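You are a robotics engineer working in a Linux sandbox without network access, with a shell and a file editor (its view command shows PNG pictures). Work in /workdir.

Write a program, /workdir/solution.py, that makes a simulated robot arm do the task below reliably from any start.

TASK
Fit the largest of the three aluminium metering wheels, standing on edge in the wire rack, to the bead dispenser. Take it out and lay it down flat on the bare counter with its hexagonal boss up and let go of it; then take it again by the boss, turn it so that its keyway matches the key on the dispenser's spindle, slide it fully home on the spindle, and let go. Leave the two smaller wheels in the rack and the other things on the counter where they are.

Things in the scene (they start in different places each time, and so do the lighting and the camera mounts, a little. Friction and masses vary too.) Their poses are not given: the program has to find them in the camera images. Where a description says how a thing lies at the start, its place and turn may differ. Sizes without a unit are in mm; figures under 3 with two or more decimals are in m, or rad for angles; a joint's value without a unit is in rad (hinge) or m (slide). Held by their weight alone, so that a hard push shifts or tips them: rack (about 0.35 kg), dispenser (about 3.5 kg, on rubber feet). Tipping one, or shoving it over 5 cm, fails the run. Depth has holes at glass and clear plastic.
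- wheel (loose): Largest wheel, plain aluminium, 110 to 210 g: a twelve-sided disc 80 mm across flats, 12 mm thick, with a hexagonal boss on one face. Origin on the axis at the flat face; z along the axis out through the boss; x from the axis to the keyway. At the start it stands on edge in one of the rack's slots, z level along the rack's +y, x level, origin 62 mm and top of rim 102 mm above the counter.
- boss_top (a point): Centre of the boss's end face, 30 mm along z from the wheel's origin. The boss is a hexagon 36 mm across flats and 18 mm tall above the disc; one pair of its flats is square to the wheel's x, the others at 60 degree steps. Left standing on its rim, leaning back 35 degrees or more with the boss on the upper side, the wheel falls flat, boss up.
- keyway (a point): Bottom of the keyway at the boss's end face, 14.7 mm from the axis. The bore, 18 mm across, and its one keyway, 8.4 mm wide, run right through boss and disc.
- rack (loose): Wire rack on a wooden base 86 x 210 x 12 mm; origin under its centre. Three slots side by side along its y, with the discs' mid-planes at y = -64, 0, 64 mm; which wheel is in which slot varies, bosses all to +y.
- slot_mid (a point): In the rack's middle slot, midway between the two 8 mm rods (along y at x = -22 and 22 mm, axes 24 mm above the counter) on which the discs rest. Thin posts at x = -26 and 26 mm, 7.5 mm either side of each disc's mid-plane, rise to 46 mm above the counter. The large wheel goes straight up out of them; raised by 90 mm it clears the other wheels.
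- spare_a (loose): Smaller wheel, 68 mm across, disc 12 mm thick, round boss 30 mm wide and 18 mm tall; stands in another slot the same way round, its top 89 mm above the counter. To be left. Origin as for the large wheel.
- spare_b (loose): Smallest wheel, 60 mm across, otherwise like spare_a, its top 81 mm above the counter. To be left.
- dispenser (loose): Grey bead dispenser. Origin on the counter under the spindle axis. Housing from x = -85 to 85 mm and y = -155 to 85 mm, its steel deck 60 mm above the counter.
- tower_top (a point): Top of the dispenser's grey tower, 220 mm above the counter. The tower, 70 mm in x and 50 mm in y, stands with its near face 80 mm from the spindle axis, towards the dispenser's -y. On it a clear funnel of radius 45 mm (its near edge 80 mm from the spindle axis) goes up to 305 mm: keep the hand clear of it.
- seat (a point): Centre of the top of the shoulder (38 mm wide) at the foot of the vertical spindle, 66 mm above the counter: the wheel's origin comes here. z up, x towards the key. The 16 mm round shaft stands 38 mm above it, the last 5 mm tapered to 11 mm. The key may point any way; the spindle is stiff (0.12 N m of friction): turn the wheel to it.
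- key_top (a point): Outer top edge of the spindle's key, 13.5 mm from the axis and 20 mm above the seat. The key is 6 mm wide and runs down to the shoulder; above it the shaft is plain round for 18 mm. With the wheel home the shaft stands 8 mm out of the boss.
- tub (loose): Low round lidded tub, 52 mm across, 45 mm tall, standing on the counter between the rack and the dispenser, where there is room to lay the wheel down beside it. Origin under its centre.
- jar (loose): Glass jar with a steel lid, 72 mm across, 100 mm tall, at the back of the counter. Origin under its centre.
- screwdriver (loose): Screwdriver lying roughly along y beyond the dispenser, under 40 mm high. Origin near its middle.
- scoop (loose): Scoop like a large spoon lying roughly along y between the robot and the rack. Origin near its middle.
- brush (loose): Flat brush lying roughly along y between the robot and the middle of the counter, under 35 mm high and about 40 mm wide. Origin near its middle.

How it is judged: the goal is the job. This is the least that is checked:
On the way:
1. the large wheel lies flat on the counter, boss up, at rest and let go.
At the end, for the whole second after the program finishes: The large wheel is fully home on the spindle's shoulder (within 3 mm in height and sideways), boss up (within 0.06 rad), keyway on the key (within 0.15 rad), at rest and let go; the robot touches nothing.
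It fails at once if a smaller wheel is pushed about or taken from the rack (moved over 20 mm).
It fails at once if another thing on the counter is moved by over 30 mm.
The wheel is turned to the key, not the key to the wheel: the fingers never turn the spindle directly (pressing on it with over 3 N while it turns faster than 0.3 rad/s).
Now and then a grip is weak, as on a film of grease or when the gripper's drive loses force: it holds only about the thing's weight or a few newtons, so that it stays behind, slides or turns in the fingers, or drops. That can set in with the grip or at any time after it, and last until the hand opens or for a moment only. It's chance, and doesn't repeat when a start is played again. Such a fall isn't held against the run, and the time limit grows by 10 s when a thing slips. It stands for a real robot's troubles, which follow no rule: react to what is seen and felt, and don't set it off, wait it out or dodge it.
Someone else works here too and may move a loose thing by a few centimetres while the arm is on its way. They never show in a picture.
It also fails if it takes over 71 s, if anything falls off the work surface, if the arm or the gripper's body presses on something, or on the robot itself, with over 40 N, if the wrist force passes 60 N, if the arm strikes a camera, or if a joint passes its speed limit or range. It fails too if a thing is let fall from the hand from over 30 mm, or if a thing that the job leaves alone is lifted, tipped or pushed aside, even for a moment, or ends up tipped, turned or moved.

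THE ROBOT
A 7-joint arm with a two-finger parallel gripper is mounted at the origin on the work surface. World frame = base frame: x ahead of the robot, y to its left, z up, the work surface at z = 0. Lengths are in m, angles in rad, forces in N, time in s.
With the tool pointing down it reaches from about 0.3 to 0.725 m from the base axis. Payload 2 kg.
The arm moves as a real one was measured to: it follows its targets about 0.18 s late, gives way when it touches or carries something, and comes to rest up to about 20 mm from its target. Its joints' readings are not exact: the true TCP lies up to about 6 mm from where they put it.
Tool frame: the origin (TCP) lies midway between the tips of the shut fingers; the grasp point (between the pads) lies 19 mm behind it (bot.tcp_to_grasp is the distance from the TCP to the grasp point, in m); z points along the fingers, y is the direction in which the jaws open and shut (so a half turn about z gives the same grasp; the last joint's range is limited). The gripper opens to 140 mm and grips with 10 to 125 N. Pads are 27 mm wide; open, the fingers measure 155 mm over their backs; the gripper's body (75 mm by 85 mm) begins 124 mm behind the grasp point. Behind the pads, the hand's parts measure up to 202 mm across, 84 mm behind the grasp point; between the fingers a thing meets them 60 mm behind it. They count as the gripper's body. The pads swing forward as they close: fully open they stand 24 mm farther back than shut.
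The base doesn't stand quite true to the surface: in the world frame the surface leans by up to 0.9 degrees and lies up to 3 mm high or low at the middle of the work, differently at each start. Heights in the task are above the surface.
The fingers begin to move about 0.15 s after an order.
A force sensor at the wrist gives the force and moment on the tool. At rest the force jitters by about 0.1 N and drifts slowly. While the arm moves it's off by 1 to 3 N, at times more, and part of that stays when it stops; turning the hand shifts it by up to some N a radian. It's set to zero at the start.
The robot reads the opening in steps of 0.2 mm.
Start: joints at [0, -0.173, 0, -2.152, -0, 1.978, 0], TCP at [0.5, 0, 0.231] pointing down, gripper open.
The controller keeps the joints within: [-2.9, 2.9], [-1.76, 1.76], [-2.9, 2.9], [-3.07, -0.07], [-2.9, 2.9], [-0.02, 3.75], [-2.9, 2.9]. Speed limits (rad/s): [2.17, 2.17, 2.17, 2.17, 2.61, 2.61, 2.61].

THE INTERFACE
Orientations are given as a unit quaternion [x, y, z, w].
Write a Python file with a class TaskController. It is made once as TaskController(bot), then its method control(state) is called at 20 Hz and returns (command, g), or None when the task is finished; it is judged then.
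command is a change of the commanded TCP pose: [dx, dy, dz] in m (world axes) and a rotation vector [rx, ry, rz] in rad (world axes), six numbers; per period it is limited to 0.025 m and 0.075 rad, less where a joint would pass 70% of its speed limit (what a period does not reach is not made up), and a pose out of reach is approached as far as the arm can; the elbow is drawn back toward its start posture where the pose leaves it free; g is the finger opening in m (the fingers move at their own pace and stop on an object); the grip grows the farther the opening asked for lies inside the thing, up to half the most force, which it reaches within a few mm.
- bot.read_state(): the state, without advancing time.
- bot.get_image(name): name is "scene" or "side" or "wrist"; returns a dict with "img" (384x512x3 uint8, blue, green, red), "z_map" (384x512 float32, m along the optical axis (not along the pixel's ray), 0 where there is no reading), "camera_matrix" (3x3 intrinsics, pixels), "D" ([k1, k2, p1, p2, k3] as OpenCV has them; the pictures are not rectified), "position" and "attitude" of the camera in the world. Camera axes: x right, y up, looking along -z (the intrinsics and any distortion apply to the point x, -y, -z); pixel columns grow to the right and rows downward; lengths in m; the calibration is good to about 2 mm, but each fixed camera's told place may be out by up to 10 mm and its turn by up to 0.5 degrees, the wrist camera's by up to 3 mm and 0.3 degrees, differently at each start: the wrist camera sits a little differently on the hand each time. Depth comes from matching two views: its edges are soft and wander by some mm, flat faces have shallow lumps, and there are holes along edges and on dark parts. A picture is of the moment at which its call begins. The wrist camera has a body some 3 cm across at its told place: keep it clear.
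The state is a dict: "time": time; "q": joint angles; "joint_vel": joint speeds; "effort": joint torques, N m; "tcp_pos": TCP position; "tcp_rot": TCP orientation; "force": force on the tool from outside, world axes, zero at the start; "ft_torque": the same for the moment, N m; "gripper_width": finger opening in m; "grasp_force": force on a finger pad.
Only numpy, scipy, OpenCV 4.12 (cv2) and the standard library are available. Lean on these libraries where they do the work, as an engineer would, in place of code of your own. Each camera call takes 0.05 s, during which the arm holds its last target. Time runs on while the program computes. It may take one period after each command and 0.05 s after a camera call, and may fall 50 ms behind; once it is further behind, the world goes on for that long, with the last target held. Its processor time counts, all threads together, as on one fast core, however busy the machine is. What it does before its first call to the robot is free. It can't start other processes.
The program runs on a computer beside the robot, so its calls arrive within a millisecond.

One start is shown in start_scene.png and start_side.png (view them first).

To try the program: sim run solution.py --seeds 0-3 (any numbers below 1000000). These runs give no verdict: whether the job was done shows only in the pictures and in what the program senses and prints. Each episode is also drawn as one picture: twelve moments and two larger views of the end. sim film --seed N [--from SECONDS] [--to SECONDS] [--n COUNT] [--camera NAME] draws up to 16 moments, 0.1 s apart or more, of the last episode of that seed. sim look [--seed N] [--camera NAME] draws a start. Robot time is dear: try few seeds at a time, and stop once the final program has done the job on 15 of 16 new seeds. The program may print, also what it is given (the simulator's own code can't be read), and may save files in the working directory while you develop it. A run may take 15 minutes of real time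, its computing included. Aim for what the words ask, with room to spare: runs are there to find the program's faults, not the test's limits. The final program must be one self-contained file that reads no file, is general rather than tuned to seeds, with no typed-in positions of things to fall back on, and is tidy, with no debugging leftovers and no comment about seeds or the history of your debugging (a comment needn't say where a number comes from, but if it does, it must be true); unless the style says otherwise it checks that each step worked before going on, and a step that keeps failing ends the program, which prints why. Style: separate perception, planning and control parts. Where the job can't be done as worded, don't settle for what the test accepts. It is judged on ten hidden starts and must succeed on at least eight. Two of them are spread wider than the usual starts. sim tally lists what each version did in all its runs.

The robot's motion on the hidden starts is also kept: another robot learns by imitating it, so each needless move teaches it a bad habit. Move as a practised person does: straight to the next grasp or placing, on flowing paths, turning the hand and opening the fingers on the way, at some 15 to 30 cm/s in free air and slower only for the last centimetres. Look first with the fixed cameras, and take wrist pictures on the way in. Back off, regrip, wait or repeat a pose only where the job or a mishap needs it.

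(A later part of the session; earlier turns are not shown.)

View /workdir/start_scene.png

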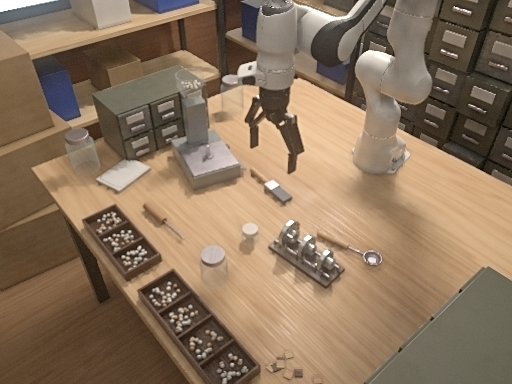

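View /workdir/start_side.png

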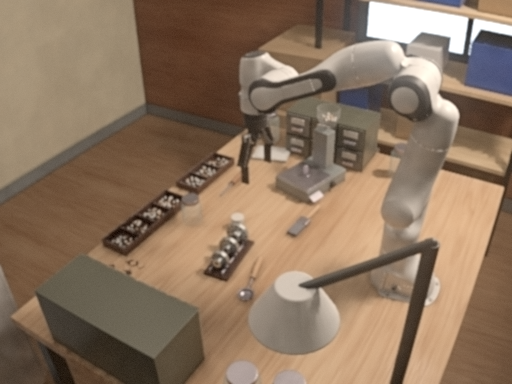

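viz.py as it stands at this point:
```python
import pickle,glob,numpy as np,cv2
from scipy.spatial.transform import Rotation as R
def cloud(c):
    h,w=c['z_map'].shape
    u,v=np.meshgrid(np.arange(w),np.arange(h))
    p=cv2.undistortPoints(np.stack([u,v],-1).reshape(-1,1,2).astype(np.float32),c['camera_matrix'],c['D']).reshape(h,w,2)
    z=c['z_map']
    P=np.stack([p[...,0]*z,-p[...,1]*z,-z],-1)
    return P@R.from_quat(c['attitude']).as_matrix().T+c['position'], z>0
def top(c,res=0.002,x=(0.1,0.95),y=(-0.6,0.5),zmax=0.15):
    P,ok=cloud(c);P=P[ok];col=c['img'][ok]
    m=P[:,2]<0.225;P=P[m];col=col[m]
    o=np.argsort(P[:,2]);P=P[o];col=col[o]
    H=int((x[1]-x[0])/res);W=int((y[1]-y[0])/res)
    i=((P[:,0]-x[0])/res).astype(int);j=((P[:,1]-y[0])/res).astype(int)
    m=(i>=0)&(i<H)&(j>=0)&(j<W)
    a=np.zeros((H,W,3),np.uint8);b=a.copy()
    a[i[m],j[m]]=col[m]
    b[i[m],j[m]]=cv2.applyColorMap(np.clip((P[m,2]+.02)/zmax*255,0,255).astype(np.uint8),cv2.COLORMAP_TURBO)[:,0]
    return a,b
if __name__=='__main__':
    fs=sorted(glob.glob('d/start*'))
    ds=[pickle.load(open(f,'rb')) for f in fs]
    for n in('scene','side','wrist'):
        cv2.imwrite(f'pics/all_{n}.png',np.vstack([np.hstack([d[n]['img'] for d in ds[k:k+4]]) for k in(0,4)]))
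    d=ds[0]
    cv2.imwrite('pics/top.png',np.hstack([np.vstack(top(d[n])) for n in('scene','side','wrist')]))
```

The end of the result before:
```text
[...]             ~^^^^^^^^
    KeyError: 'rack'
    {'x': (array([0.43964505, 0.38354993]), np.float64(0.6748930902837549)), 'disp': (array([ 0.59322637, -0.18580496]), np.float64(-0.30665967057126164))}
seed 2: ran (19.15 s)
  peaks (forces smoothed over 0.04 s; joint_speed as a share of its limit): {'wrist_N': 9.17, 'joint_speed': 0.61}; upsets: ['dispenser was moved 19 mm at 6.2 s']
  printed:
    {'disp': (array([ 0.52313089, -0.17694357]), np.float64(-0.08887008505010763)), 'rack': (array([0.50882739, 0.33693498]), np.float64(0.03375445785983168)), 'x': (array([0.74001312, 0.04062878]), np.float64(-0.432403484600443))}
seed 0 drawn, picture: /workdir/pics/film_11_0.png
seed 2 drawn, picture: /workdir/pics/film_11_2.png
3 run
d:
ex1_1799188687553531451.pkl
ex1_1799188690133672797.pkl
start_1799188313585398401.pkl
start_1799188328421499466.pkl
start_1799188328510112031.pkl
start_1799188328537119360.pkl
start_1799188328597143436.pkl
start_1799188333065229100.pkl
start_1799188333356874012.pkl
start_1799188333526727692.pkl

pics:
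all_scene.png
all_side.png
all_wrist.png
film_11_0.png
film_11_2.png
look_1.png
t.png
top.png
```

```bash
cd /workdir; cat > t2.py <<'E'
from viz import *
np.set_printoptions(precision=1,suppress=True,linewidth=200)
def fk(q):
    a=[0,0,0,.0825,-.0825,0,.088];d=[.333,0,.316,0,.384,0,.107+.2439];al=np.array([0,-1,1,1,-1,1,1])*np.pi/2
rows=[]
for k,f in enumerate(sorted(glob.glob('d/ex1*'))):
    log,ims=pickle.load(open(f,'rb'))
    if k==0:
      for st,p,r in log[::4]:
        print('%.2f'%st['time'],p*1e3,(st['tcp_pos']-p)*1e3,(R.from_quat(st['tcp_rot'])*R.from_quat(r).inv()).as_rotvec()*1e3,st['force'],'%.1f'%(st['gripper_width']*1e3))
    I=[c['img'] for s,c in ims]
    rows+=[np.hstack(I[1:4]),np.hstack(I[4:7])]
    for st,c in ims: print(1e3*R.from_quat(st['tcp_rot']).inv().apply(c['position']-st['tcp_pos']))
cv2.imwrite('pics/t.png',np.vstack(rows))
E
python3 t2.py
```

View /workdir/pics/t.png

View /workdir/pics/film_11_0.png

```text
0.00 [499.2   0.  229.9] [ 0. -0.  0.] [ 0.  -0.  -0.1] [0. 0. 0.] 140.0
0.30 [498.9   2.5 229.4] [ 0.2 -2.5  0.5] [ 3.7 -3.9 -8.9] [-0.  -0.  -0.3] 130.1
0.50 [497.9  13.  227.5] [  1.2 -12.3   2.2] [ 19.1 -19.4 -44.8] [-0.1 -0.7  0.2] 100.0
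0.70 [495.9  34.7 223.4] [  2.5 -23.7   3.5] [ 47.3 -46.8 -98.8] [-1.3 -0.8  0.2] 100.0
0.90 [492.7  68.1 217.1] [  2.1 -35.9   3.9] [  70.4  -74.4 -150.4] [-1.1 -1.5 -0.6] 100.0
1.10 [488.6 111.6 209. ] [  1.1 -47.3   6.6] [  89.4  -95.5 -195.5] [-0.1 -0.7 -0.5] 100.0
1.30 [483.8 162.3 199.5] [  0.1 -56.2   8.9] [ 104.1 -111.2 -227.7] [-2.4 -0.9 -0.4] 100.0
1.55 [478.7 216.3 189.4] [ -1.1 -55.    7.7] [ 106.8 -113.  -228.7] [-0.8  0.5  0.1] 100.0
1.75 [473.7 269.2 179.5] [ -1.5 -64.   10.8] [ 113.9 -117.  -238.6] [-0.6  0.8 -0.7] 100.0
2.00 [469.2 316.8 170.5] [ -3.9 -45.8   7.1] [  93.   -96.  -179.8] [-1.   1.2 -0.1] 100.0
2.20 [465.5 355.6 163.3] [ -3.8 -47.1   6.1] [  89.9  -85.8 -171.4] [-3.  -1.1 -0.1] 100.0
2.40 [462.9 383.2 158.1] [ -5.7 -40.5   4.4] [  64.7  -56.8 -130.9] [-1.1  0.3 -0.2] 100.0
2.60 [461.4 399.  155.1] [-12.6 -43.4 -10.6] [   5.1  -17.4 -107. ] [-3.9 -0.7 -1.6] 100.0
2.80 [460.8 405.  154. ] [  2.6 -38.4 -14.1] [ 14.  -35.  -89.6] [ 0.7 -0.8 -2.1] 100.0
3.00 [460.8 405.5 153.9] [  0.3 -25.7  -2.9] [ 39.  -36.1 -64.4] [-2.3 -1.4  1. ] 100.0
3.20 [460.8 405.5 153.9] [ -3.1 -24.4  -2.4] [ 38.3 -28.8 -62.5] [-1.4 -1.2 -0.3] 100.0
3.40 [460.8 405.5 153.9] [ -3.4 -25.7  -3.2] [ 31.2 -28.4 -61.6] [-1.4 -0.8 -0.2] 100.0
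3.60 [460.8 405.5 153.9] [ -3.2 -26.2  -2.6] [ 30.8 -28.5 -62. ] [-1.7 -0.5 -0.5] 100.0
3.80 [460.8 405.5 153.9] [ -3.2 -26.2  -2. ] [ 31.4 -28.5 -62.4] [-1.4 -0.7 -0.4] 100.0
4.00 [460.8 405.5 153.9] [ -3.3 -26.1  -1.9] [ 31.3 -28.4 -62.3] [-1.8 -0.5 -0.5] 100.0
4.25 [461.3 402.5 153.8] [ -3.9 -23.1  -1.7] [ 27.6 -24.3 -51.4] [-1.2 -0.7 -0.2] 90.1
4.45 [463.5 389.7 153.5] [-3.1 -9.6 -5.6] [18.1 -7.4 -0.5] [-1.2  0.2 -1. ] 40.2
4.65 [468.  363.3 152.7] [-0.1 10.7 -9.6] [ 0.6 11.1 68.1] [-0.9  0.1 -1.2] 35.9
4.85 [475.  322.6 151.6] [ 3.2 29.7 -5.4] [-30.9  24.5 137.5] [-1.3 -0.8 -1.1] 35.9
5.05 [484.1 269.6 150.1] [ 6.  43.9 -0.9] [-60.9  43.4 195.4] [-1.6 -0.1 -1.1] 35.9
5.25 [494.8 207.8 148.3] [ 8.3 49.8  1.4] [-82.4  64.4 232.3] [-0.9 -3.1  0.8] 35.9
5.45 [506.1 142.  146.5] [ 8.5 47.9  2.9] [-96.5  79.6 249. ] [-1.6  0.2  0.4] 35.9
5.65 [517.2  77.5 144.7] [ 5.7 40.1  3.3] [-100.9   86.2  244.6] [-1.7  0.1  1.2] 35.9
5.85 [527.1  19.6 143. ] [ 0.7 28.6  2.4] [-94.5  82.9 219.3] [ 0.3 -1.3 -0.7] 35.9
6.05 [535.2 -27.6 141.7] [-4.5 15.6  0.7] [-79.4  69.9 176.2] [ 0.  -0.5  0.3] 35.9
6.25 [541.  -61.2 140.8] [-7.8  2.2 -0.9] [-59.6  49.4 120.8] [-1.7 -1.5  0.4] 35.9
6.45 [544.3 -80.6 140.2] [ -8.6 -11.7  -2.3] [-39.8  26.1  60.5] [-0.2 -0.1 -0.6] 35.9
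6.65 [545.6 -87.8 140. ] [ -8.1 -25.7  -3.5] [-24.2   5.8   5.8] [ 0.9 -1.1 -0.5] 35.9
6.85 [545.7 -88.5 140. ] [ -7.1 -32.4  -4.3] [-14.9  -6.  -26.7] [ 0.5 -0.5  0.2] 35.9
7.05 [545.7 -88.5 140. ] [ -6.2 -31.6  -4.7] [-12.1  -8.6 -34.2] [ 0.1 -0.4  0.1] 35.9
7.25 [545.7 -88.5 140. ] [ -5.7 -29.8  -5.1] [ -9.7  -9.1 -35.2] [ 0.1  0.3 -0.6] 35.9
7.45 [545.7 -88.7 140. ] [ -5.5 -29.2  -5.2] [ -7.4  -9.6 -36. ] [ 0.4 -0.  -0.1] 35.9
7.70 [ 542.2 -105.6  140. ] [ -2.1 -12.4  -5.2] [ -5.  -10.2 -37. ] [ 0.4  0.5 -0.3] 35.9
7.90 [ 535.1 -140.7  140. ] [ 2.8 12.9 -5.4] [ -4.1 -10.2 -51. ] [0.6 2.7 0.7] 35.9
8.10 [ 531.7 -157.6  140. ] [-2.6 -3.5 -5.3] [ -4.8 -10.4 -58.8] [ 0.5 -0.   0.7] 35.9
8.30 [ 531.6 -157.8  140. ] [-11.2 -29.8  -5.4] [ -5.  -10.5 -63.5] [ 0.3 -1.8  0. ] 35.9
8.50 [ 531.6 -157.8  140. ] [-11.  -29.2  -5.7] [ -3.4 -10.7 -58.9] [ 0.5  0.2 -0.1] 35.9
8.70 [ 531.6 -157.8  140. ] [ -9.5 -25.2  -6. ] [ -1.7 -11.2 -51.8] [ 0.2 -0.1 -0. ] 35.9
8.95 [ 530.5 -161.1  139.7] [ -8.4 -22.3  -5.9] [ -0.1 -11.6 -53.1] [-0.5 -0.2 -0.2] 35.9
9.15 [ 523.2 -181.4  137.5] [-1.8 -3.9 -3.9] [  0.8 -11.9 -56.4] [0.7 0.6 0.1] 35.9
9.35 [ 516.  -201.6  135.3] [-0.1  0.8 -1.7] [  0.5 -12.7 -58.2] [ 1.3  0.5 -0.5] 35.9
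9.55 [ 514.9 -204.9  135. ] [ -5.4 -15.6  -1.1] [  4.3 -18.8 -58.8] [ 5.9  7.  -2.1] 35.9
9.75 [ 514.9 -204.9  135. ] [ -4.4 -13.6  -1.5] [  8.6 -20.7 -54.9] [ 2.7  3.1 -0.3] 35.9
9.95 [ 514.9 -204.9  135. ] [ -4.1 -13.7  -1.6] [  9.4 -21.7 -54.5] [3.  3.4 0. ] 35.9
10.15 [ 514.9 -204.9  135. ] [ -3.9 -13.7  -1.6] [ 10.2 -22.6 -54.7] [ 3.1  3.3 -0.1] 35.9
10.35 [ 514.9 -204.9  135. ] [ -3.7 -13.7  -1.7] [ 11.  -23.3 -54.8] [3.1 2.8 0.1] 35.9
10.55 [ 515.9 -204.9  135. ] [ -4.6 -13.6  -1.8] [ 11.8 -24.  -55. ] [3.3 3.2 0.2] 35.9
10.80 [ 516.9 -204.9  135. ] [ -5.4 -13.6  -1.8] [ 12.6 -24.6 -55.1] [2.7 2.6 0.1] 35.9
11.00 [ 516.9 -204.9  135. ] [ -5.3 -13.5  -1.9] [ 13.3 -25.  -55.3] [ 3.1  2.8 -0.1] 35.9
11.20 [ 516.9 -204.9  135. ] [ -5.2 -13.4  -1.9] [ 14.  -25.4 -55.4] [2.8 2.8 0.1] 35.9
11.40 [ 517.9 -204.9  135. ] [ -6.1 -13.4  -1.9] [ 14.6 -25.7 -55.5] [2.5 2.5 0.4] 35.9
11.60 [ 518.9 -204.9  135. ] [ -6.9 -13.3  -1.9] [ 15.2 -26.1 -55.5] [ 1.8  2.5 -0.2] 35.9
11.80 [ 518.9 -204.9  135. ] [ -6.7 -13.5  -2. ] [ 15.7 -26.2 -55.8] [2.3 2.6 0. ] 35.9
12.00 [ 518.9 -204.9  135. ] [ -6.6 -13.5  -2. ] [ 16.3 -26.4 -56. ] [ 2.1  2.5 -0.2] 35.9
12.20 [ 520.9 -204.9  135. ] [ -8.6 -13.4  -2. ] [ 16.8 -26.6 -56.1] [ 2.4  2.4 -0.2] 35.9
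12.40 [ 522.9 -204.9  135. ] [-10.  -13.8  -2. ] [ 16.9 -27.1 -56.3] [ 0.5  1.8 -0.6] 35.9
12.60 [ 522.9 -204.9  135. ] [ -8.3 -15.7  -2.4] [ 16.5 -27.6 -58.1] [ 1.8  1.8 -0.1] 35.9
12.80 [ 522.9 -204.9  135. ] [ -7.9 -16.2  -2.6] [ 16.7 -27.7 -58.7] [ 1.3  1.8 -0.2] 35.9
13.00 [ 520.9 -204.9  135. ] [ -5.8 -16.1  -2.6] [ 17.1 -27.9 -58.8] [ 1.4  1.4 -0.4] 35.9
13.20 [ 518.9 -204.9  135. ] [ -3.8 -16.2  -2.6] [ 17.5 -28.1 -59. ] [ 2.   2.1 -0.1] 35.9
13.40 [ 518.9 -204.9  135. ] [ -3.8 -16.1  -2.6] [ 17.9 -28.2 -59.1] [1.8 1.9 0. ] 35.9
13.60 [ 518.9 -204.9  135. ] [ -3.8 -16.1  -2.6] [ 18.3 -28.3 -59.1] [1.7 1.7 0.1] 35.9
13.80 [ 516.9 -204.9  135. ] [ -1.8 -16.   -2.6] [ 18.6 -28.5 -59.2] [1.8 1.6 0.1] 35.9
14.00 [ 514.9 -204.9  135. ] [  0.2 -16.1  -2.6] [ 18.9 -28.6 -59.4] [2.5 2.5 0.1] 35.9
14.20 [ 514.9 -204.9  135. ] [  0.2 -16.1  -2.6] [ 19.2 -28.6 -59.4] [2.5 2.4 0. ] 35.9
14.40 [ 514.9 -204.9  135. ] [  0.2 -16.   -2.7] [ 19.5 -28.7 -59.5] [ 2.6  2.2 -0.2] 35.9
14.60 [ 514.9 -202.9  135. ] [  0.2 -18.   -2.7] [ 19.7 -28.8 -59.5] [2.5 2.5 0.3] 35.9
14.80 [ 514.9 -200.9  135. ] [  0.3 -19.7  -2.7] [ 20.  -28.9 -59.1] [ 1.4  0.6 -0.2] 35.9
15.00 [ 514.9 -200.9  135. ] [  0.3 -19.7  -2.7] [ 20.2 -29.  -59.1] [ 1.4  0.8 -0.1] 35.9
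15.20 [ 514.9 -200.9  135. ] [  0.3 -19.7  -2.7] [ 20.4 -29.  -59.1] [1.2 0.6 0. ] 35.9
15.40 [ 514.9 -198.9  135. ] [  0.3 -21.6  -2.7] [ 20.5 -29.1 -59.1] [1.3 0.8 0. ] 35.9
15.60 [ 514.9 -196.9  135. ] [  0.1 -23.1  -3.1] [ 21.1 -28.4 -58.5] [ 0.7 -0.7  0.2] 35.9
15.80 [ 514.9 -196.9  135. ] [ -1.1 -21.8  -4.5] [ 22.4 -25.6 -57.4] [ 0.5  0.4 -0.3] 35.9
16.00 [ 514.9 -196.9  135. ] [ -1.2 -21.8  -4.6] [ 22.6 -25.4 -57.6] [ 0.6  0.2 -0.1] 35.9
16.20 [ 514.9 -196.9  137. ] [ -1.2 -21.9  -6.6] [ 22.7 -25.4 -57.7] [ 0.4  0.1 -0.3] 35.9
16.40 [ 514.9 -196.9  139. ] [ -1.1 -21.9  -8.3] [ 22.7 -26.  -57.6] [-0.2 -0.2 -0.3] 35.9
16.60 [ 514.9 -196.9  139. ] [ -0.4 -22.   -6.4] [ 21.6 -29.1 -57.5] [ 0.4  0.1 -0. ] 35.9
16.80 [ 514.9 -196.9  139. ] [ -0.2 -21.9  -6. ] [ 21.4 -29.9 -57.2] [ 0.4  0.3 -0.2] 35.9
17.00 [ 514.9 -196.9  135. ] [ -0.2 -21.9  -2. ] [ 21.5 -29.9 -57.2] [ 0.4  0.2 -0.3] 35.9
17.20 [ 514.9 -196.9  131. ] [ -1.1 -21.6   1.2] [ 22.3 -28.3 -57.3] [ 0.9 -0.3 -0.3] 35.9
17.40 [ 514.9 -196.9  131. ] [ -3.8 -20.1  -1.8] [ 24.5 -23.  -57. ] [-0.1 -0.2 -0.3] 35.9
17.60 [ 514.9 -196.9  131. ] [ -4.1 -19.9  -2.2] [ 24.7 -22.6 -57. ] [ 0.3 -0.7 -0.5] 35.9
17.80 [ 514.9 -196.9  131. ] [ -4.1 -19.9  -2.2] [ 24.8 -22.6 -57. ] [ 0.3 -0.1 -0.4] 35.9
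[ -65.8   11.4 -221.7]
[ -65.8   11.4 -221.7]
[ -65.8   11.4 -221.7]
[ -65.8   11.4 -221.7]
[ -65.8   11.4 -221.7]
[ -65.8   11.4 -221.7]
[ -65.8   11.4 -221.7]
[ -65.8   11.4 -221.7]
[ -65.8   11.4 -221.7]
[ -65.8   11.4 -221.7]
[ -65.8   11.4 -221.7]
[ -65.8   11.4 -221.7]
[ -65.8   11.5 -221.7]
[ -65.8   11.4 -221.7]
[ -65.8   11.4 -221.7]
[ -65.8   11.4 -221.7]
```

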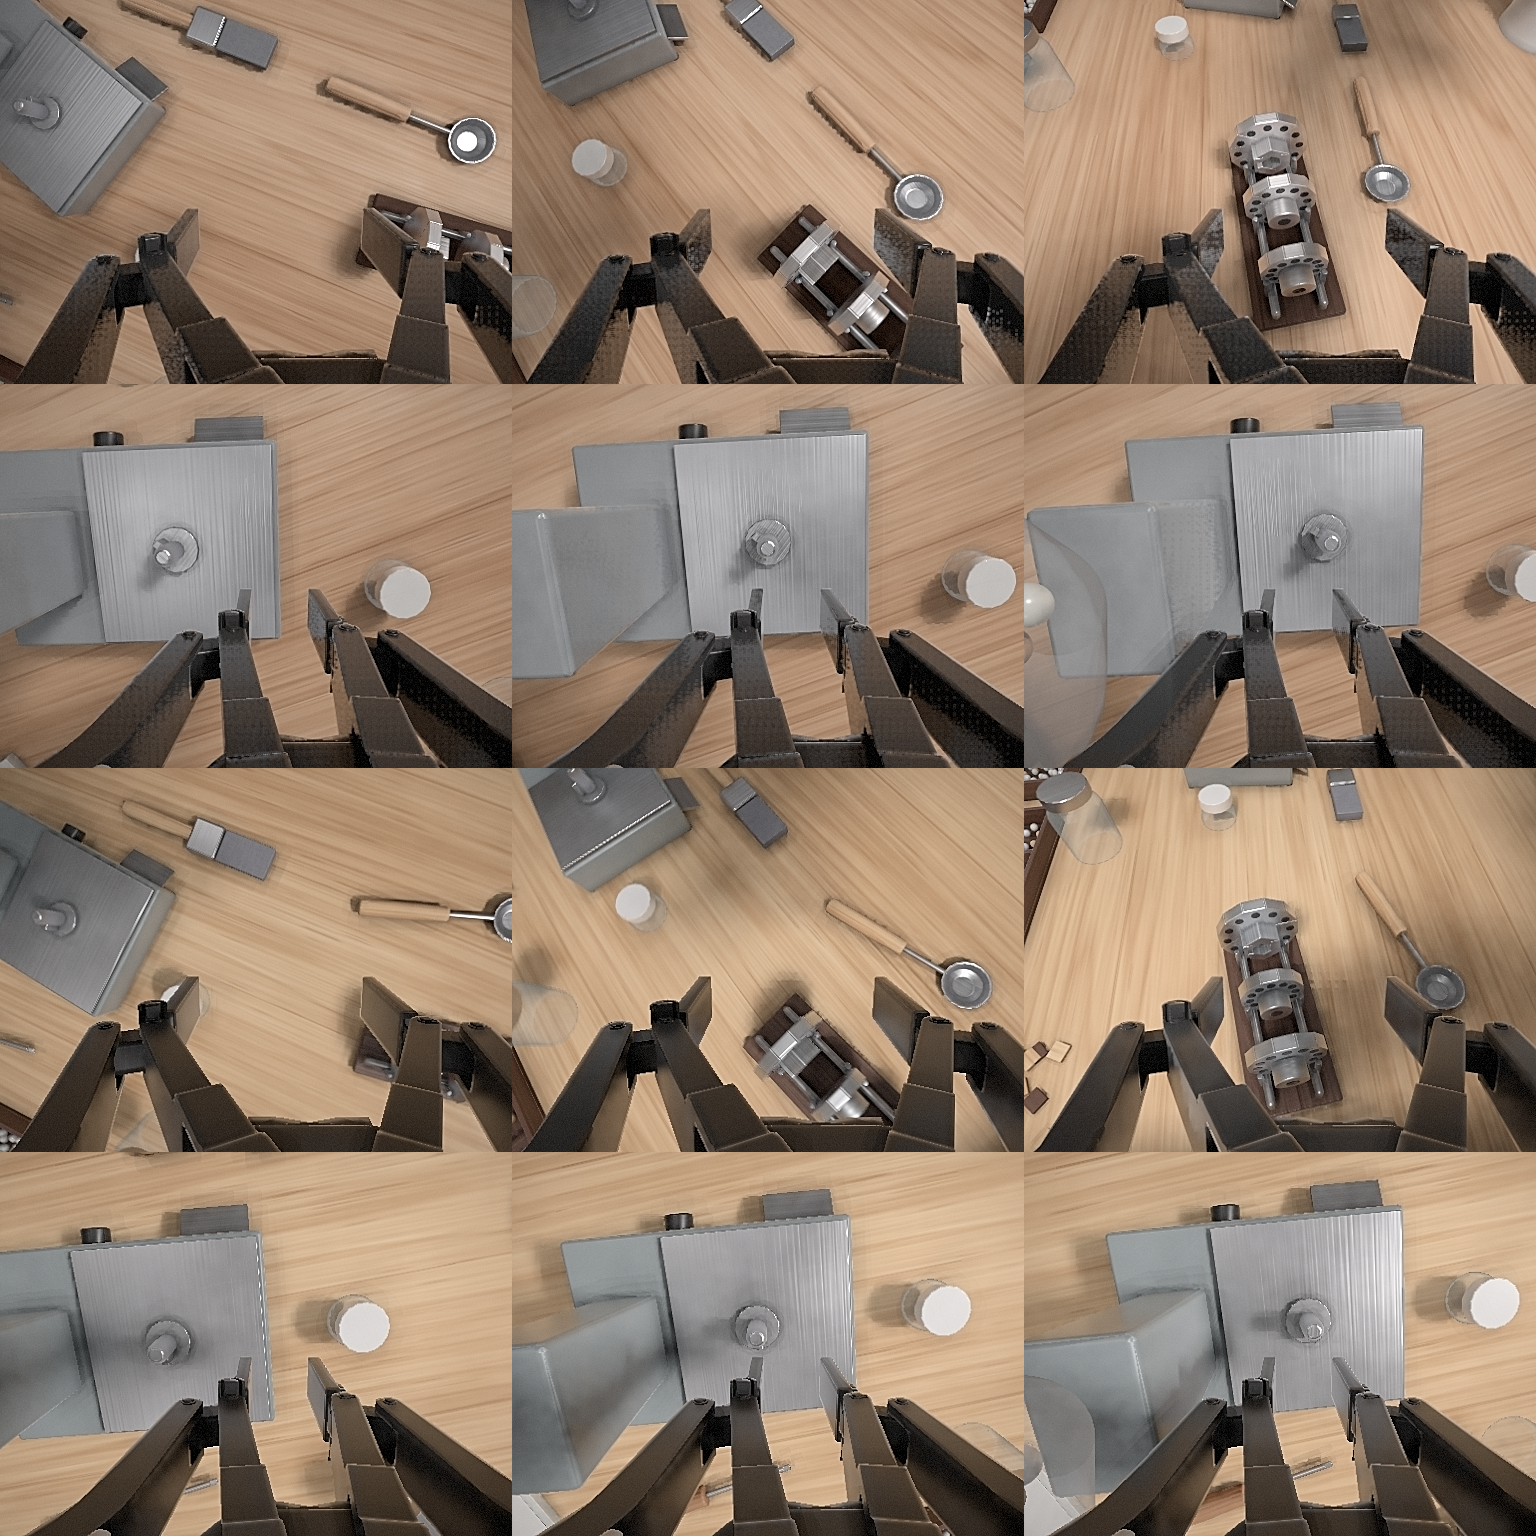

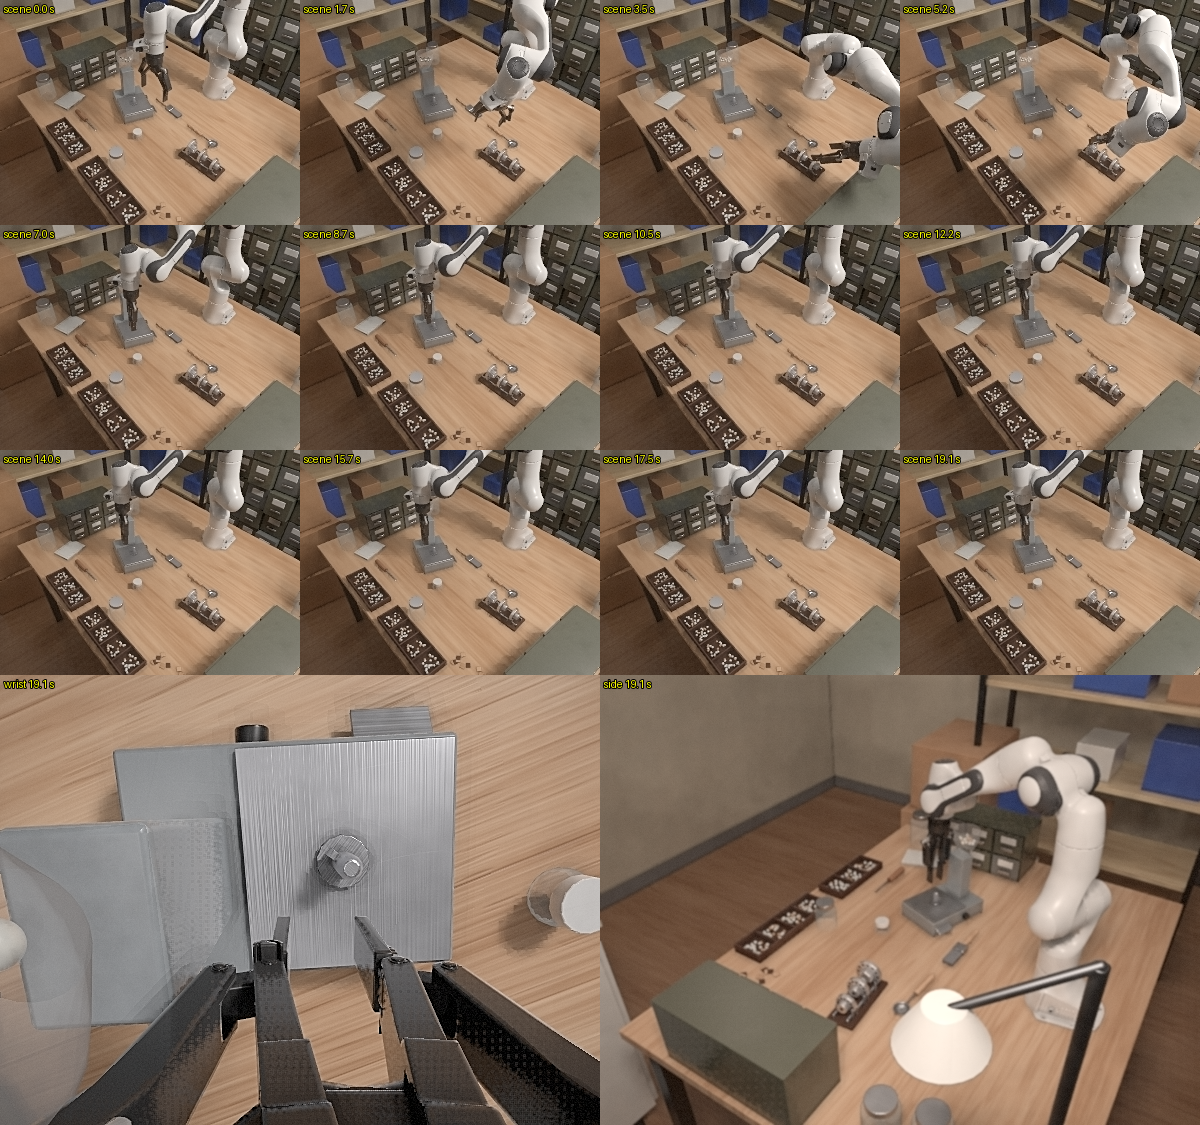

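```bash
cd /workdir; cat > t3.py <<'E'
from viz import *
np.set_printoptions(precision=2,suppress=True,linewidth=220)
rows=[]
for k,f in enumerate(sorted(glob.glob('d/ex1*'))):
    log,ims=pickle.load(open(f,'rb'))
    if k==1:
      for st,p,r in log[:130:10]: print('%.2f'%st['time'],st['q'])
      s0,p0,_=log[190]
      for st,p,r in log[190::3]:
        print('%.2f'%st['time'],(p-p0)*1e3,(st['tcp_pos']-s0['tcp_pos'])*1e3,(st['q']-s0['q'])*1e3,st['effort']-s0['effort'])
    A=[];B=[]
    for st,c in ims[4:]:
        P,ok=cloud(c);h=P[...,2].copy();deck=ok&(abs(h-.06)<.008);z0=np.median(h[deck])
        m=(ok&(h>z0+.025)&(h<z0+.045)).astype(np.float32)
        sc=cv2.blur(m,(15,15))*cv2.blur(deck.astype(np.float32),(71,71))**2
        v,u=np.unravel_index(sc.argmax(),sc.shape)
        A.append(cv2.resize(c['img'][v-36:v+36,u-36:u+36],None,fx=5,fy=5,interpolation=cv2.INTER_CUBIC))
        B.append(cv2.resize(cv2.applyColorMap(np.clip((h-z0+.003)/.045*255*ok,0,255).astype(np.uint8),cv2.COLORMAP_TURBO)[v-36:v+36,u-36:u+36],None,fx=5,fy=5,interpolation=0))
    rows+=[np.hstack(A),np.hstack(B)]
cv2.imwrite('pics/t.png',np.vstack(rows))
d=pickle.load(open(sorted(glob.glob('d/start*'))[3],'rb'))
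import viz
cv2.imwrite('pics/top.png',np.hstack([np.vstack(top(d[n],.004,(-.3,1.1),(-1,1.1),.25)) for n in('scene','side')]))
E
python3 t3.py
```

View /workdir/pics/t.png

View /workdir/pics/top.png

```text
0.00 [ 0.   -0.17  0.   -2.15 -0.    1.98  0.  ]
0.60 [ 0.01 -0.17  0.   -2.15 -0.    1.98 -0.  ]
1.10 [ 0.09 -0.08  0.09 -2.08 -0.07  1.92 -0.  ]
1.65 [ 0.31  0.23  0.21 -1.74 -0.26  1.67 -0.07]
2.20 [ 0.64  0.73  0.23 -1.11 -0.47  1.3  -0.32]
2.70 [ 0.88  1.08 -0.08 -0.58 -0.37  1.1  -0.62]
3.20 [ 1.    1.13 -0.33 -0.52 -0.2   1.09 -0.72]
3.70 [ 1.01  1.13 -0.38 -0.52 -0.16  1.09 -0.73]
4.25 [ 1.01  1.13 -0.39 -0.52 -0.15  1.09 -0.73]
4.75 [ 1.02  1.01 -0.39 -0.75 -0.15  1.23 -0.67]
5.25 [ 0.96  0.68 -0.42 -1.28 -0.14  1.52 -0.43]
5.75 [ 0.78  0.35 -0.51 -1.76 -0.09  1.86 -0.18]
6.25 [ 0.54  0.16 -0.56 -2.01  0.01  2.12 -0.05]
9.85 [0. 0. 0.] [0. 0. 0.] [0. 0. 0. 0. 0. 0. 0.] [0. 0. 0. 0. 0. 0. 0.]
10.00 [0. 0. 0.] [0.26 0.23 0.02] [-12.43  -0.    12.44   0.51  -0.    -0.    -0.  ] [ 0.06 -0.06  0.11 -0.02 -0.12  0.    0.02]
10.15 [0. 0. 0.] [0.49 0.45 0.03] [-24.22   0.    24.24   0.95  -0.     0.    -0.  ] [ 0.09 -0.15  0.21 -0.02 -0.23  0.01  0.02]
10.30 [0. 0. 0.] [0.71 0.67 0.05] [-35.36   0.    35.39   1.36  -0.     0.     0.  ] [ 0.14 -0.2   0.31 -0.04 -0.34  0.01  0.04]
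10.45 [0. 0. 0.] [0.92 0.87 0.08] [-45.87   0.    45.91   1.73  -0.    -0.     0.  ] [ 0.17 -0.26  0.4  -0.06 -0.44 -0.01  0.06]
10.65 [2. 0. 0.] [1.15 1.13 0.1 ] [-58.93   0.01  58.98   2.15  -0.     0.    -0.  ] [ 0.25 -0.32  0.47 -0.08 -0.54  0.    0.07]
10.80 [2. 0. 0.] [1.41 1.26 0.15] [-66.14   0.22  66.25   2.7   -0.    -0.     0.  ] [ 0.37 -0.24  0.76  0.23 -0.57  0.02  0.09]
10.95 [2. 0. 0.] [1.93 1.26 0.  ] [-74.24   1.56  74.35   4.29  -0.    -0.01  -0.  ] [ 0.42 -0.43  0.82  0.16 -0.66  0.01  0.09]
11.10 [2. 0. 0.] [ 2.31  1.33 -0.08] [-82.49   2.4   82.61   5.38   0.    -0.01  -0.  ] [ 0.46 -0.48  0.86  0.16 -0.73  0.    0.11]
11.25 [2. 0. 0.] [ 2.51  1.47 -0.05] [-90.34   2.55  90.49   5.8   -0.    -0.     0.  ] [ 0.47 -0.48  0.93  0.16 -0.81  0.    0.11]
11.40 [3. 0. 0.] [ 2.67  1.62 -0.01] [-97.75   2.56  97.91   6.05   0.    -0.01  -0.  ] [ 0.5  -0.5   1.    0.14 -0.87 -0.01  0.14]
11.55 [4. 0. 0.] [2.89 1.75 0.03] [-104.73    2.76  104.95    6.52   -0.      0.      0.  ] [ 0.63 -0.45  1.19  0.35 -0.92  0.    0.15]
11.70 [4. 0. 0.] [ 3.8   1.61 -0.15] [-111.38    5.21  111.64    9.37    0.      0.      0.  ] [ 0.7  -0.75  1.28  0.25 -0.97 -0.02  0.15]
11.85 [4. 0. 0.] [ 4.54  1.52 -0.34] [-117.6     7.26  117.9    11.69    0.     -0.     -0.  ] [ 0.71 -0.87  1.31  0.23 -1.04 -0.03  0.15]
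12.00 [4. 0. 0.] [ 4.8   1.58 -0.34] [-123.46    7.74  123.78   12.39   -0.     -0.      0.  ] [ 0.73 -0.83  1.36  0.25 -1.09 -0.04  0.16]
12.15 [4. 0. 0.] [ 4.92  1.7  -0.3 ] [-128.99    7.74  129.33   12.56   -0.     -0.      0.  ] [ 0.75 -0.84  1.42  0.23 -1.14 -0.03  0.17]
12.30 [8. 0. 0.] [ 5.03  1.8  -0.25] [-134.21    7.77  134.59   12.75   -0.15    0.     -0.  ] [ 0.83 -0.77  1.52  0.39 -1.18 -0.01  0.2 ]
12.45 [8. 0. 0.] [ 6.61  1.45 -0.32] [-139.03   11.55  139.78   17.55   -0.73   -0.     -0.  ] [ 1.   -1.05  1.72  0.35 -1.15 -0.12  0.23]
12.60 [8. 0. 0.] [ 8.51  0.88 -0.62] [-143.5    16.77  144.56   23.7    -1.58   -0.     -0.  ] [ 0.97 -1.37  1.7   0.25 -1.15 -0.15  0.25]
12.75 [8. 0. 0.] [ 9.18  0.69 -0.77] [-147.79   18.68  149.03   25.91   -2.4    -0.     -0.  ] [ 0.96 -1.39  1.72  0.32 -1.17 -0.16  0.26]
12.90 [8. 0. 0.] [ 9.24  0.69 -0.79] [-151.87   18.81  153.26   26.12   -3.18   -0.      0.  ] [ 0.95 -1.36  1.74  0.35 -1.16 -0.15  0.27]
13.05 [4. 0. 0.] [ 9.24  0.7  -0.79] [-155.71   18.81  157.23   26.17   -3.98   -0.     -0.  ] [ 0.94 -1.37  1.76  0.35 -1.14 -0.14  0.31]
13.20 [4. 0. 0.] [ 9.23  0.68 -0.81] [-159.4    18.81  160.93   26.18   -4.56    0.      0.  ] [ 0.61 -1.78  1.45 -0.42 -1.21 -0.19  0.28]
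13.35 [4. 0. 0.] [ 9.21  0.7  -0.83] [-162.85   18.81  164.48   26.18   -5.17   -0.     -0.  ] [ 0.6  -1.77  1.45 -0.41 -1.19 -0.19  0.3 ]
13.50 [4. 0. 0.] [ 9.2   0.71 -0.85] [-166.07   18.81  167.82   26.18   -5.87   -0.      0.  ] [ 0.58 -1.79  1.47 -0.41 -1.19 -0.18  0.3 ]
13.65 [4. 0. 0.] [ 9.18  0.72 -0.87] [-169.11   18.82  170.97   26.18   -6.52   -0.01   -0.  ] [ 0.58 -1.78  1.49 -0.39 -1.19 -0.18  0.3 ]
13.80 [2. 0. 0.] [ 9.17  0.73 -0.88] [-171.99   18.82  173.95   26.18   -7.13   -0.     -0.  ] [ 0.58 -1.8   1.51 -0.4  -1.18 -0.2   0.33]
13.95 [0. 0. 0.] [ 9.16  0.71 -0.89] [-174.74   18.81  176.73   26.18   -7.61   -0.     -0.  ] [ 0.34 -2.09  1.28 -0.96 -1.21 -0.22  0.31]
14.10 [0. 0. 0.] [ 9.16  0.75 -0.9 ] [-177.43   18.82  179.4    26.18   -7.74   -0.     -0.01] [ 0.25 -2.2   1.18 -1.13 -1.23 -0.22  0.3 ]
14.25 [0. 0. 0.] [ 9.15  0.76 -0.91] [-179.87   18.82  181.92   26.18   -8.18   -0.     -0.  ] [ 0.24 -2.19  1.2  -1.14 -1.23 -0.22  0.32]
14.40 [0. 0. 0.] [ 9.15  0.78 -0.92] [-182.17   18.82  184.29   26.18   -8.59   -0.     -0.  ] [ 0.23 -2.21  1.21 -1.13 -1.22 -0.22  0.33]
14.55 [0. 0. 0.] [ 9.15  0.79 -0.93] [-184.35   18.81  186.52   26.17   -8.99    0.     -0.  ] [ 0.22 -2.2   1.24 -1.13 -1.23 -0.23  0.33]
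14.70 [0. 4. 0.] [ 9.15  0.83 -0.93] [-186.37   18.81  188.66   26.18   -9.37   -0.      0.  ] [ 0.43 -2.21  1.43 -1.2  -1.21 -0.23  0.38]
14.85 [0. 4. 0.] [ 9.04  0.81 -1.02] [-187.78   18.82  190.57   26.06  -11.21   -0.     -0.  ] [ 1.13 -2.36  2.16 -1.36 -1.09 -0.23  0.44]
15.00 [0. 4. 0.] [ 8.97  0.74 -1.07] [-189.23   18.81  192.18   25.99  -12.22    0.     -0.  ] [ 1.13 -2.37  2.17 -1.37 -1.1  -0.24  0.45]
15.15 [0. 4. 0.] [ 8.96  0.75 -1.08] [-190.79   18.81  193.8    25.99  -12.59   -0.01   -0.  ] [ 1.14 -2.36  2.18 -1.38 -1.1  -0.24  0.46]
15.30 [0. 4. 0.] [ 8.96  0.75 -1.08] [-192.27   18.81  195.33   25.99  -12.88    0.     -0.01] [ 1.14 -2.37  2.19 -1.38 -1.1  -0.24  0.46]
15.45 [0. 8. 0.] [ 8.96  0.76 -1.08] [-193.66   18.81  196.77   25.99  -13.15   -0.     -0.  ] [ 1.14 -2.36  2.2  -1.37 -1.1  -0.24  0.46]
15.60 [0. 8. 0.] [ 8.86  0.83 -1.18] [-194.63   18.82  198.23   25.83  -14.51    0.     -0.  ] [ 2.   -2.54  3.07 -1.58 -0.94 -0.24  0.59]
15.75 [0. 8. 0.] [ 8.69  0.68 -1.29] [-195.31   18.82  199.19   25.65  -16.31    0.      0.  ] [ 2.02 -2.55  3.11 -1.58 -0.93 -0.25  0.57]
15.90 [0. 8. 0.] [ 8.68  0.67 -1.3 ] [-196.28   18.81  200.23   25.64  -16.7     0.     -0.  ] [ 2.03 -2.53  3.1  -1.59 -0.94 -0.24  0.6 ]
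16.05 [0. 8. 0.] [ 8.67  0.66 -1.3 ] [-197.26   18.81  201.23   25.64  -16.9     0.     -0.  ] [ 2.02 -2.53  3.11 -1.58 -0.94 -0.25  0.59]
16.20 [0. 8. 2.] [ 8.67  0.67 -1.31] [-198.17   18.81  202.18   25.64  -17.07   -0.     -0.  ] [ 2.03 -2.54  3.12 -1.59 -0.94 -0.25  0.58]
16.35 [0. 8. 4.] [ 8.67  0.67 -1.3 ] [-199.02   18.8   203.06   25.64  -17.28   -0.01   -0.  ] [ 2.03 -3.32  3.13 -0.96 -0.95 -0.32  0.61]
16.50 [0. 8. 4.] [ 8.69  0.68 -1.24] [-199.84   18.7   203.9    25.64  -17.33    0.      0.  ] [ 2.04 -3.6   3.12 -0.74 -0.97 -0.33  0.6 ]
16.65 [0. 8. 4.] [ 8.7   0.71 -1.23] [-200.61   18.68  204.67   25.64  -17.34    0.      0.  ] [ 2.05 -3.6   3.13 -0.74 -0.98 -0.35  0.59]
16.80 [0. 8. 4.] [ 8.7   0.72 -1.23] [-201.33   18.68  205.41   25.64  -17.41   -0.      0.01] [ 2.03 -3.59  3.14 -0.75 -0.98 -0.33  0.59]
16.95 [0. 8. 4.] [ 8.7   0.72 -1.22] [-202.     18.67  206.1    25.64  -17.51   -0.      0.  ] [ 2.05 -3.59  3.14 -0.74 -0.97 -0.34  0.6 ]
17.10 [ 0.  8. -4.] [ 8.71  0.73 -1.22] [-202.63   18.67  206.74   25.64  -17.6     0.     -0.  ] [ 2.04 -3.06  3.15 -1.16 -0.97 -0.28  0.61]
17.25 [ 0.  8. -4.] [ 8.06  0.72 -1.8 ] [-203.28   18.66  207.32   24.43  -18.44    0.     -0.  ] [ 2.07 -1.7   3.2  -2.05 -0.88 -0.06  0.6 ]
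17.40 [ 0.  8. -4.] [ 7.27  0.68 -2.5 ] [-204.05   18.67  207.81   22.95  -19.05    0.     -0.  ] [ 2.11 -1.77  3.22 -2.   -0.88 -0.05  0.6 ]
17.55 [ 0.  8. -4.] [ 7.15  0.68 -2.61] [-204.65   18.66  208.38   22.72  -19.22   -0.      0.  ] [ 2.1  -1.74  3.24 -2.05 -0.88 -0.05  0.6 ]
17.70 [ 0.  8. -4.] [ 7.14  0.69 -2.61] [-205.16   18.67  208.91   22.72  -19.31   -0.     -0.  ] [ 2.09 -1.73  3.24 -2.03 -0.89 -0.06  0.6 ]
```

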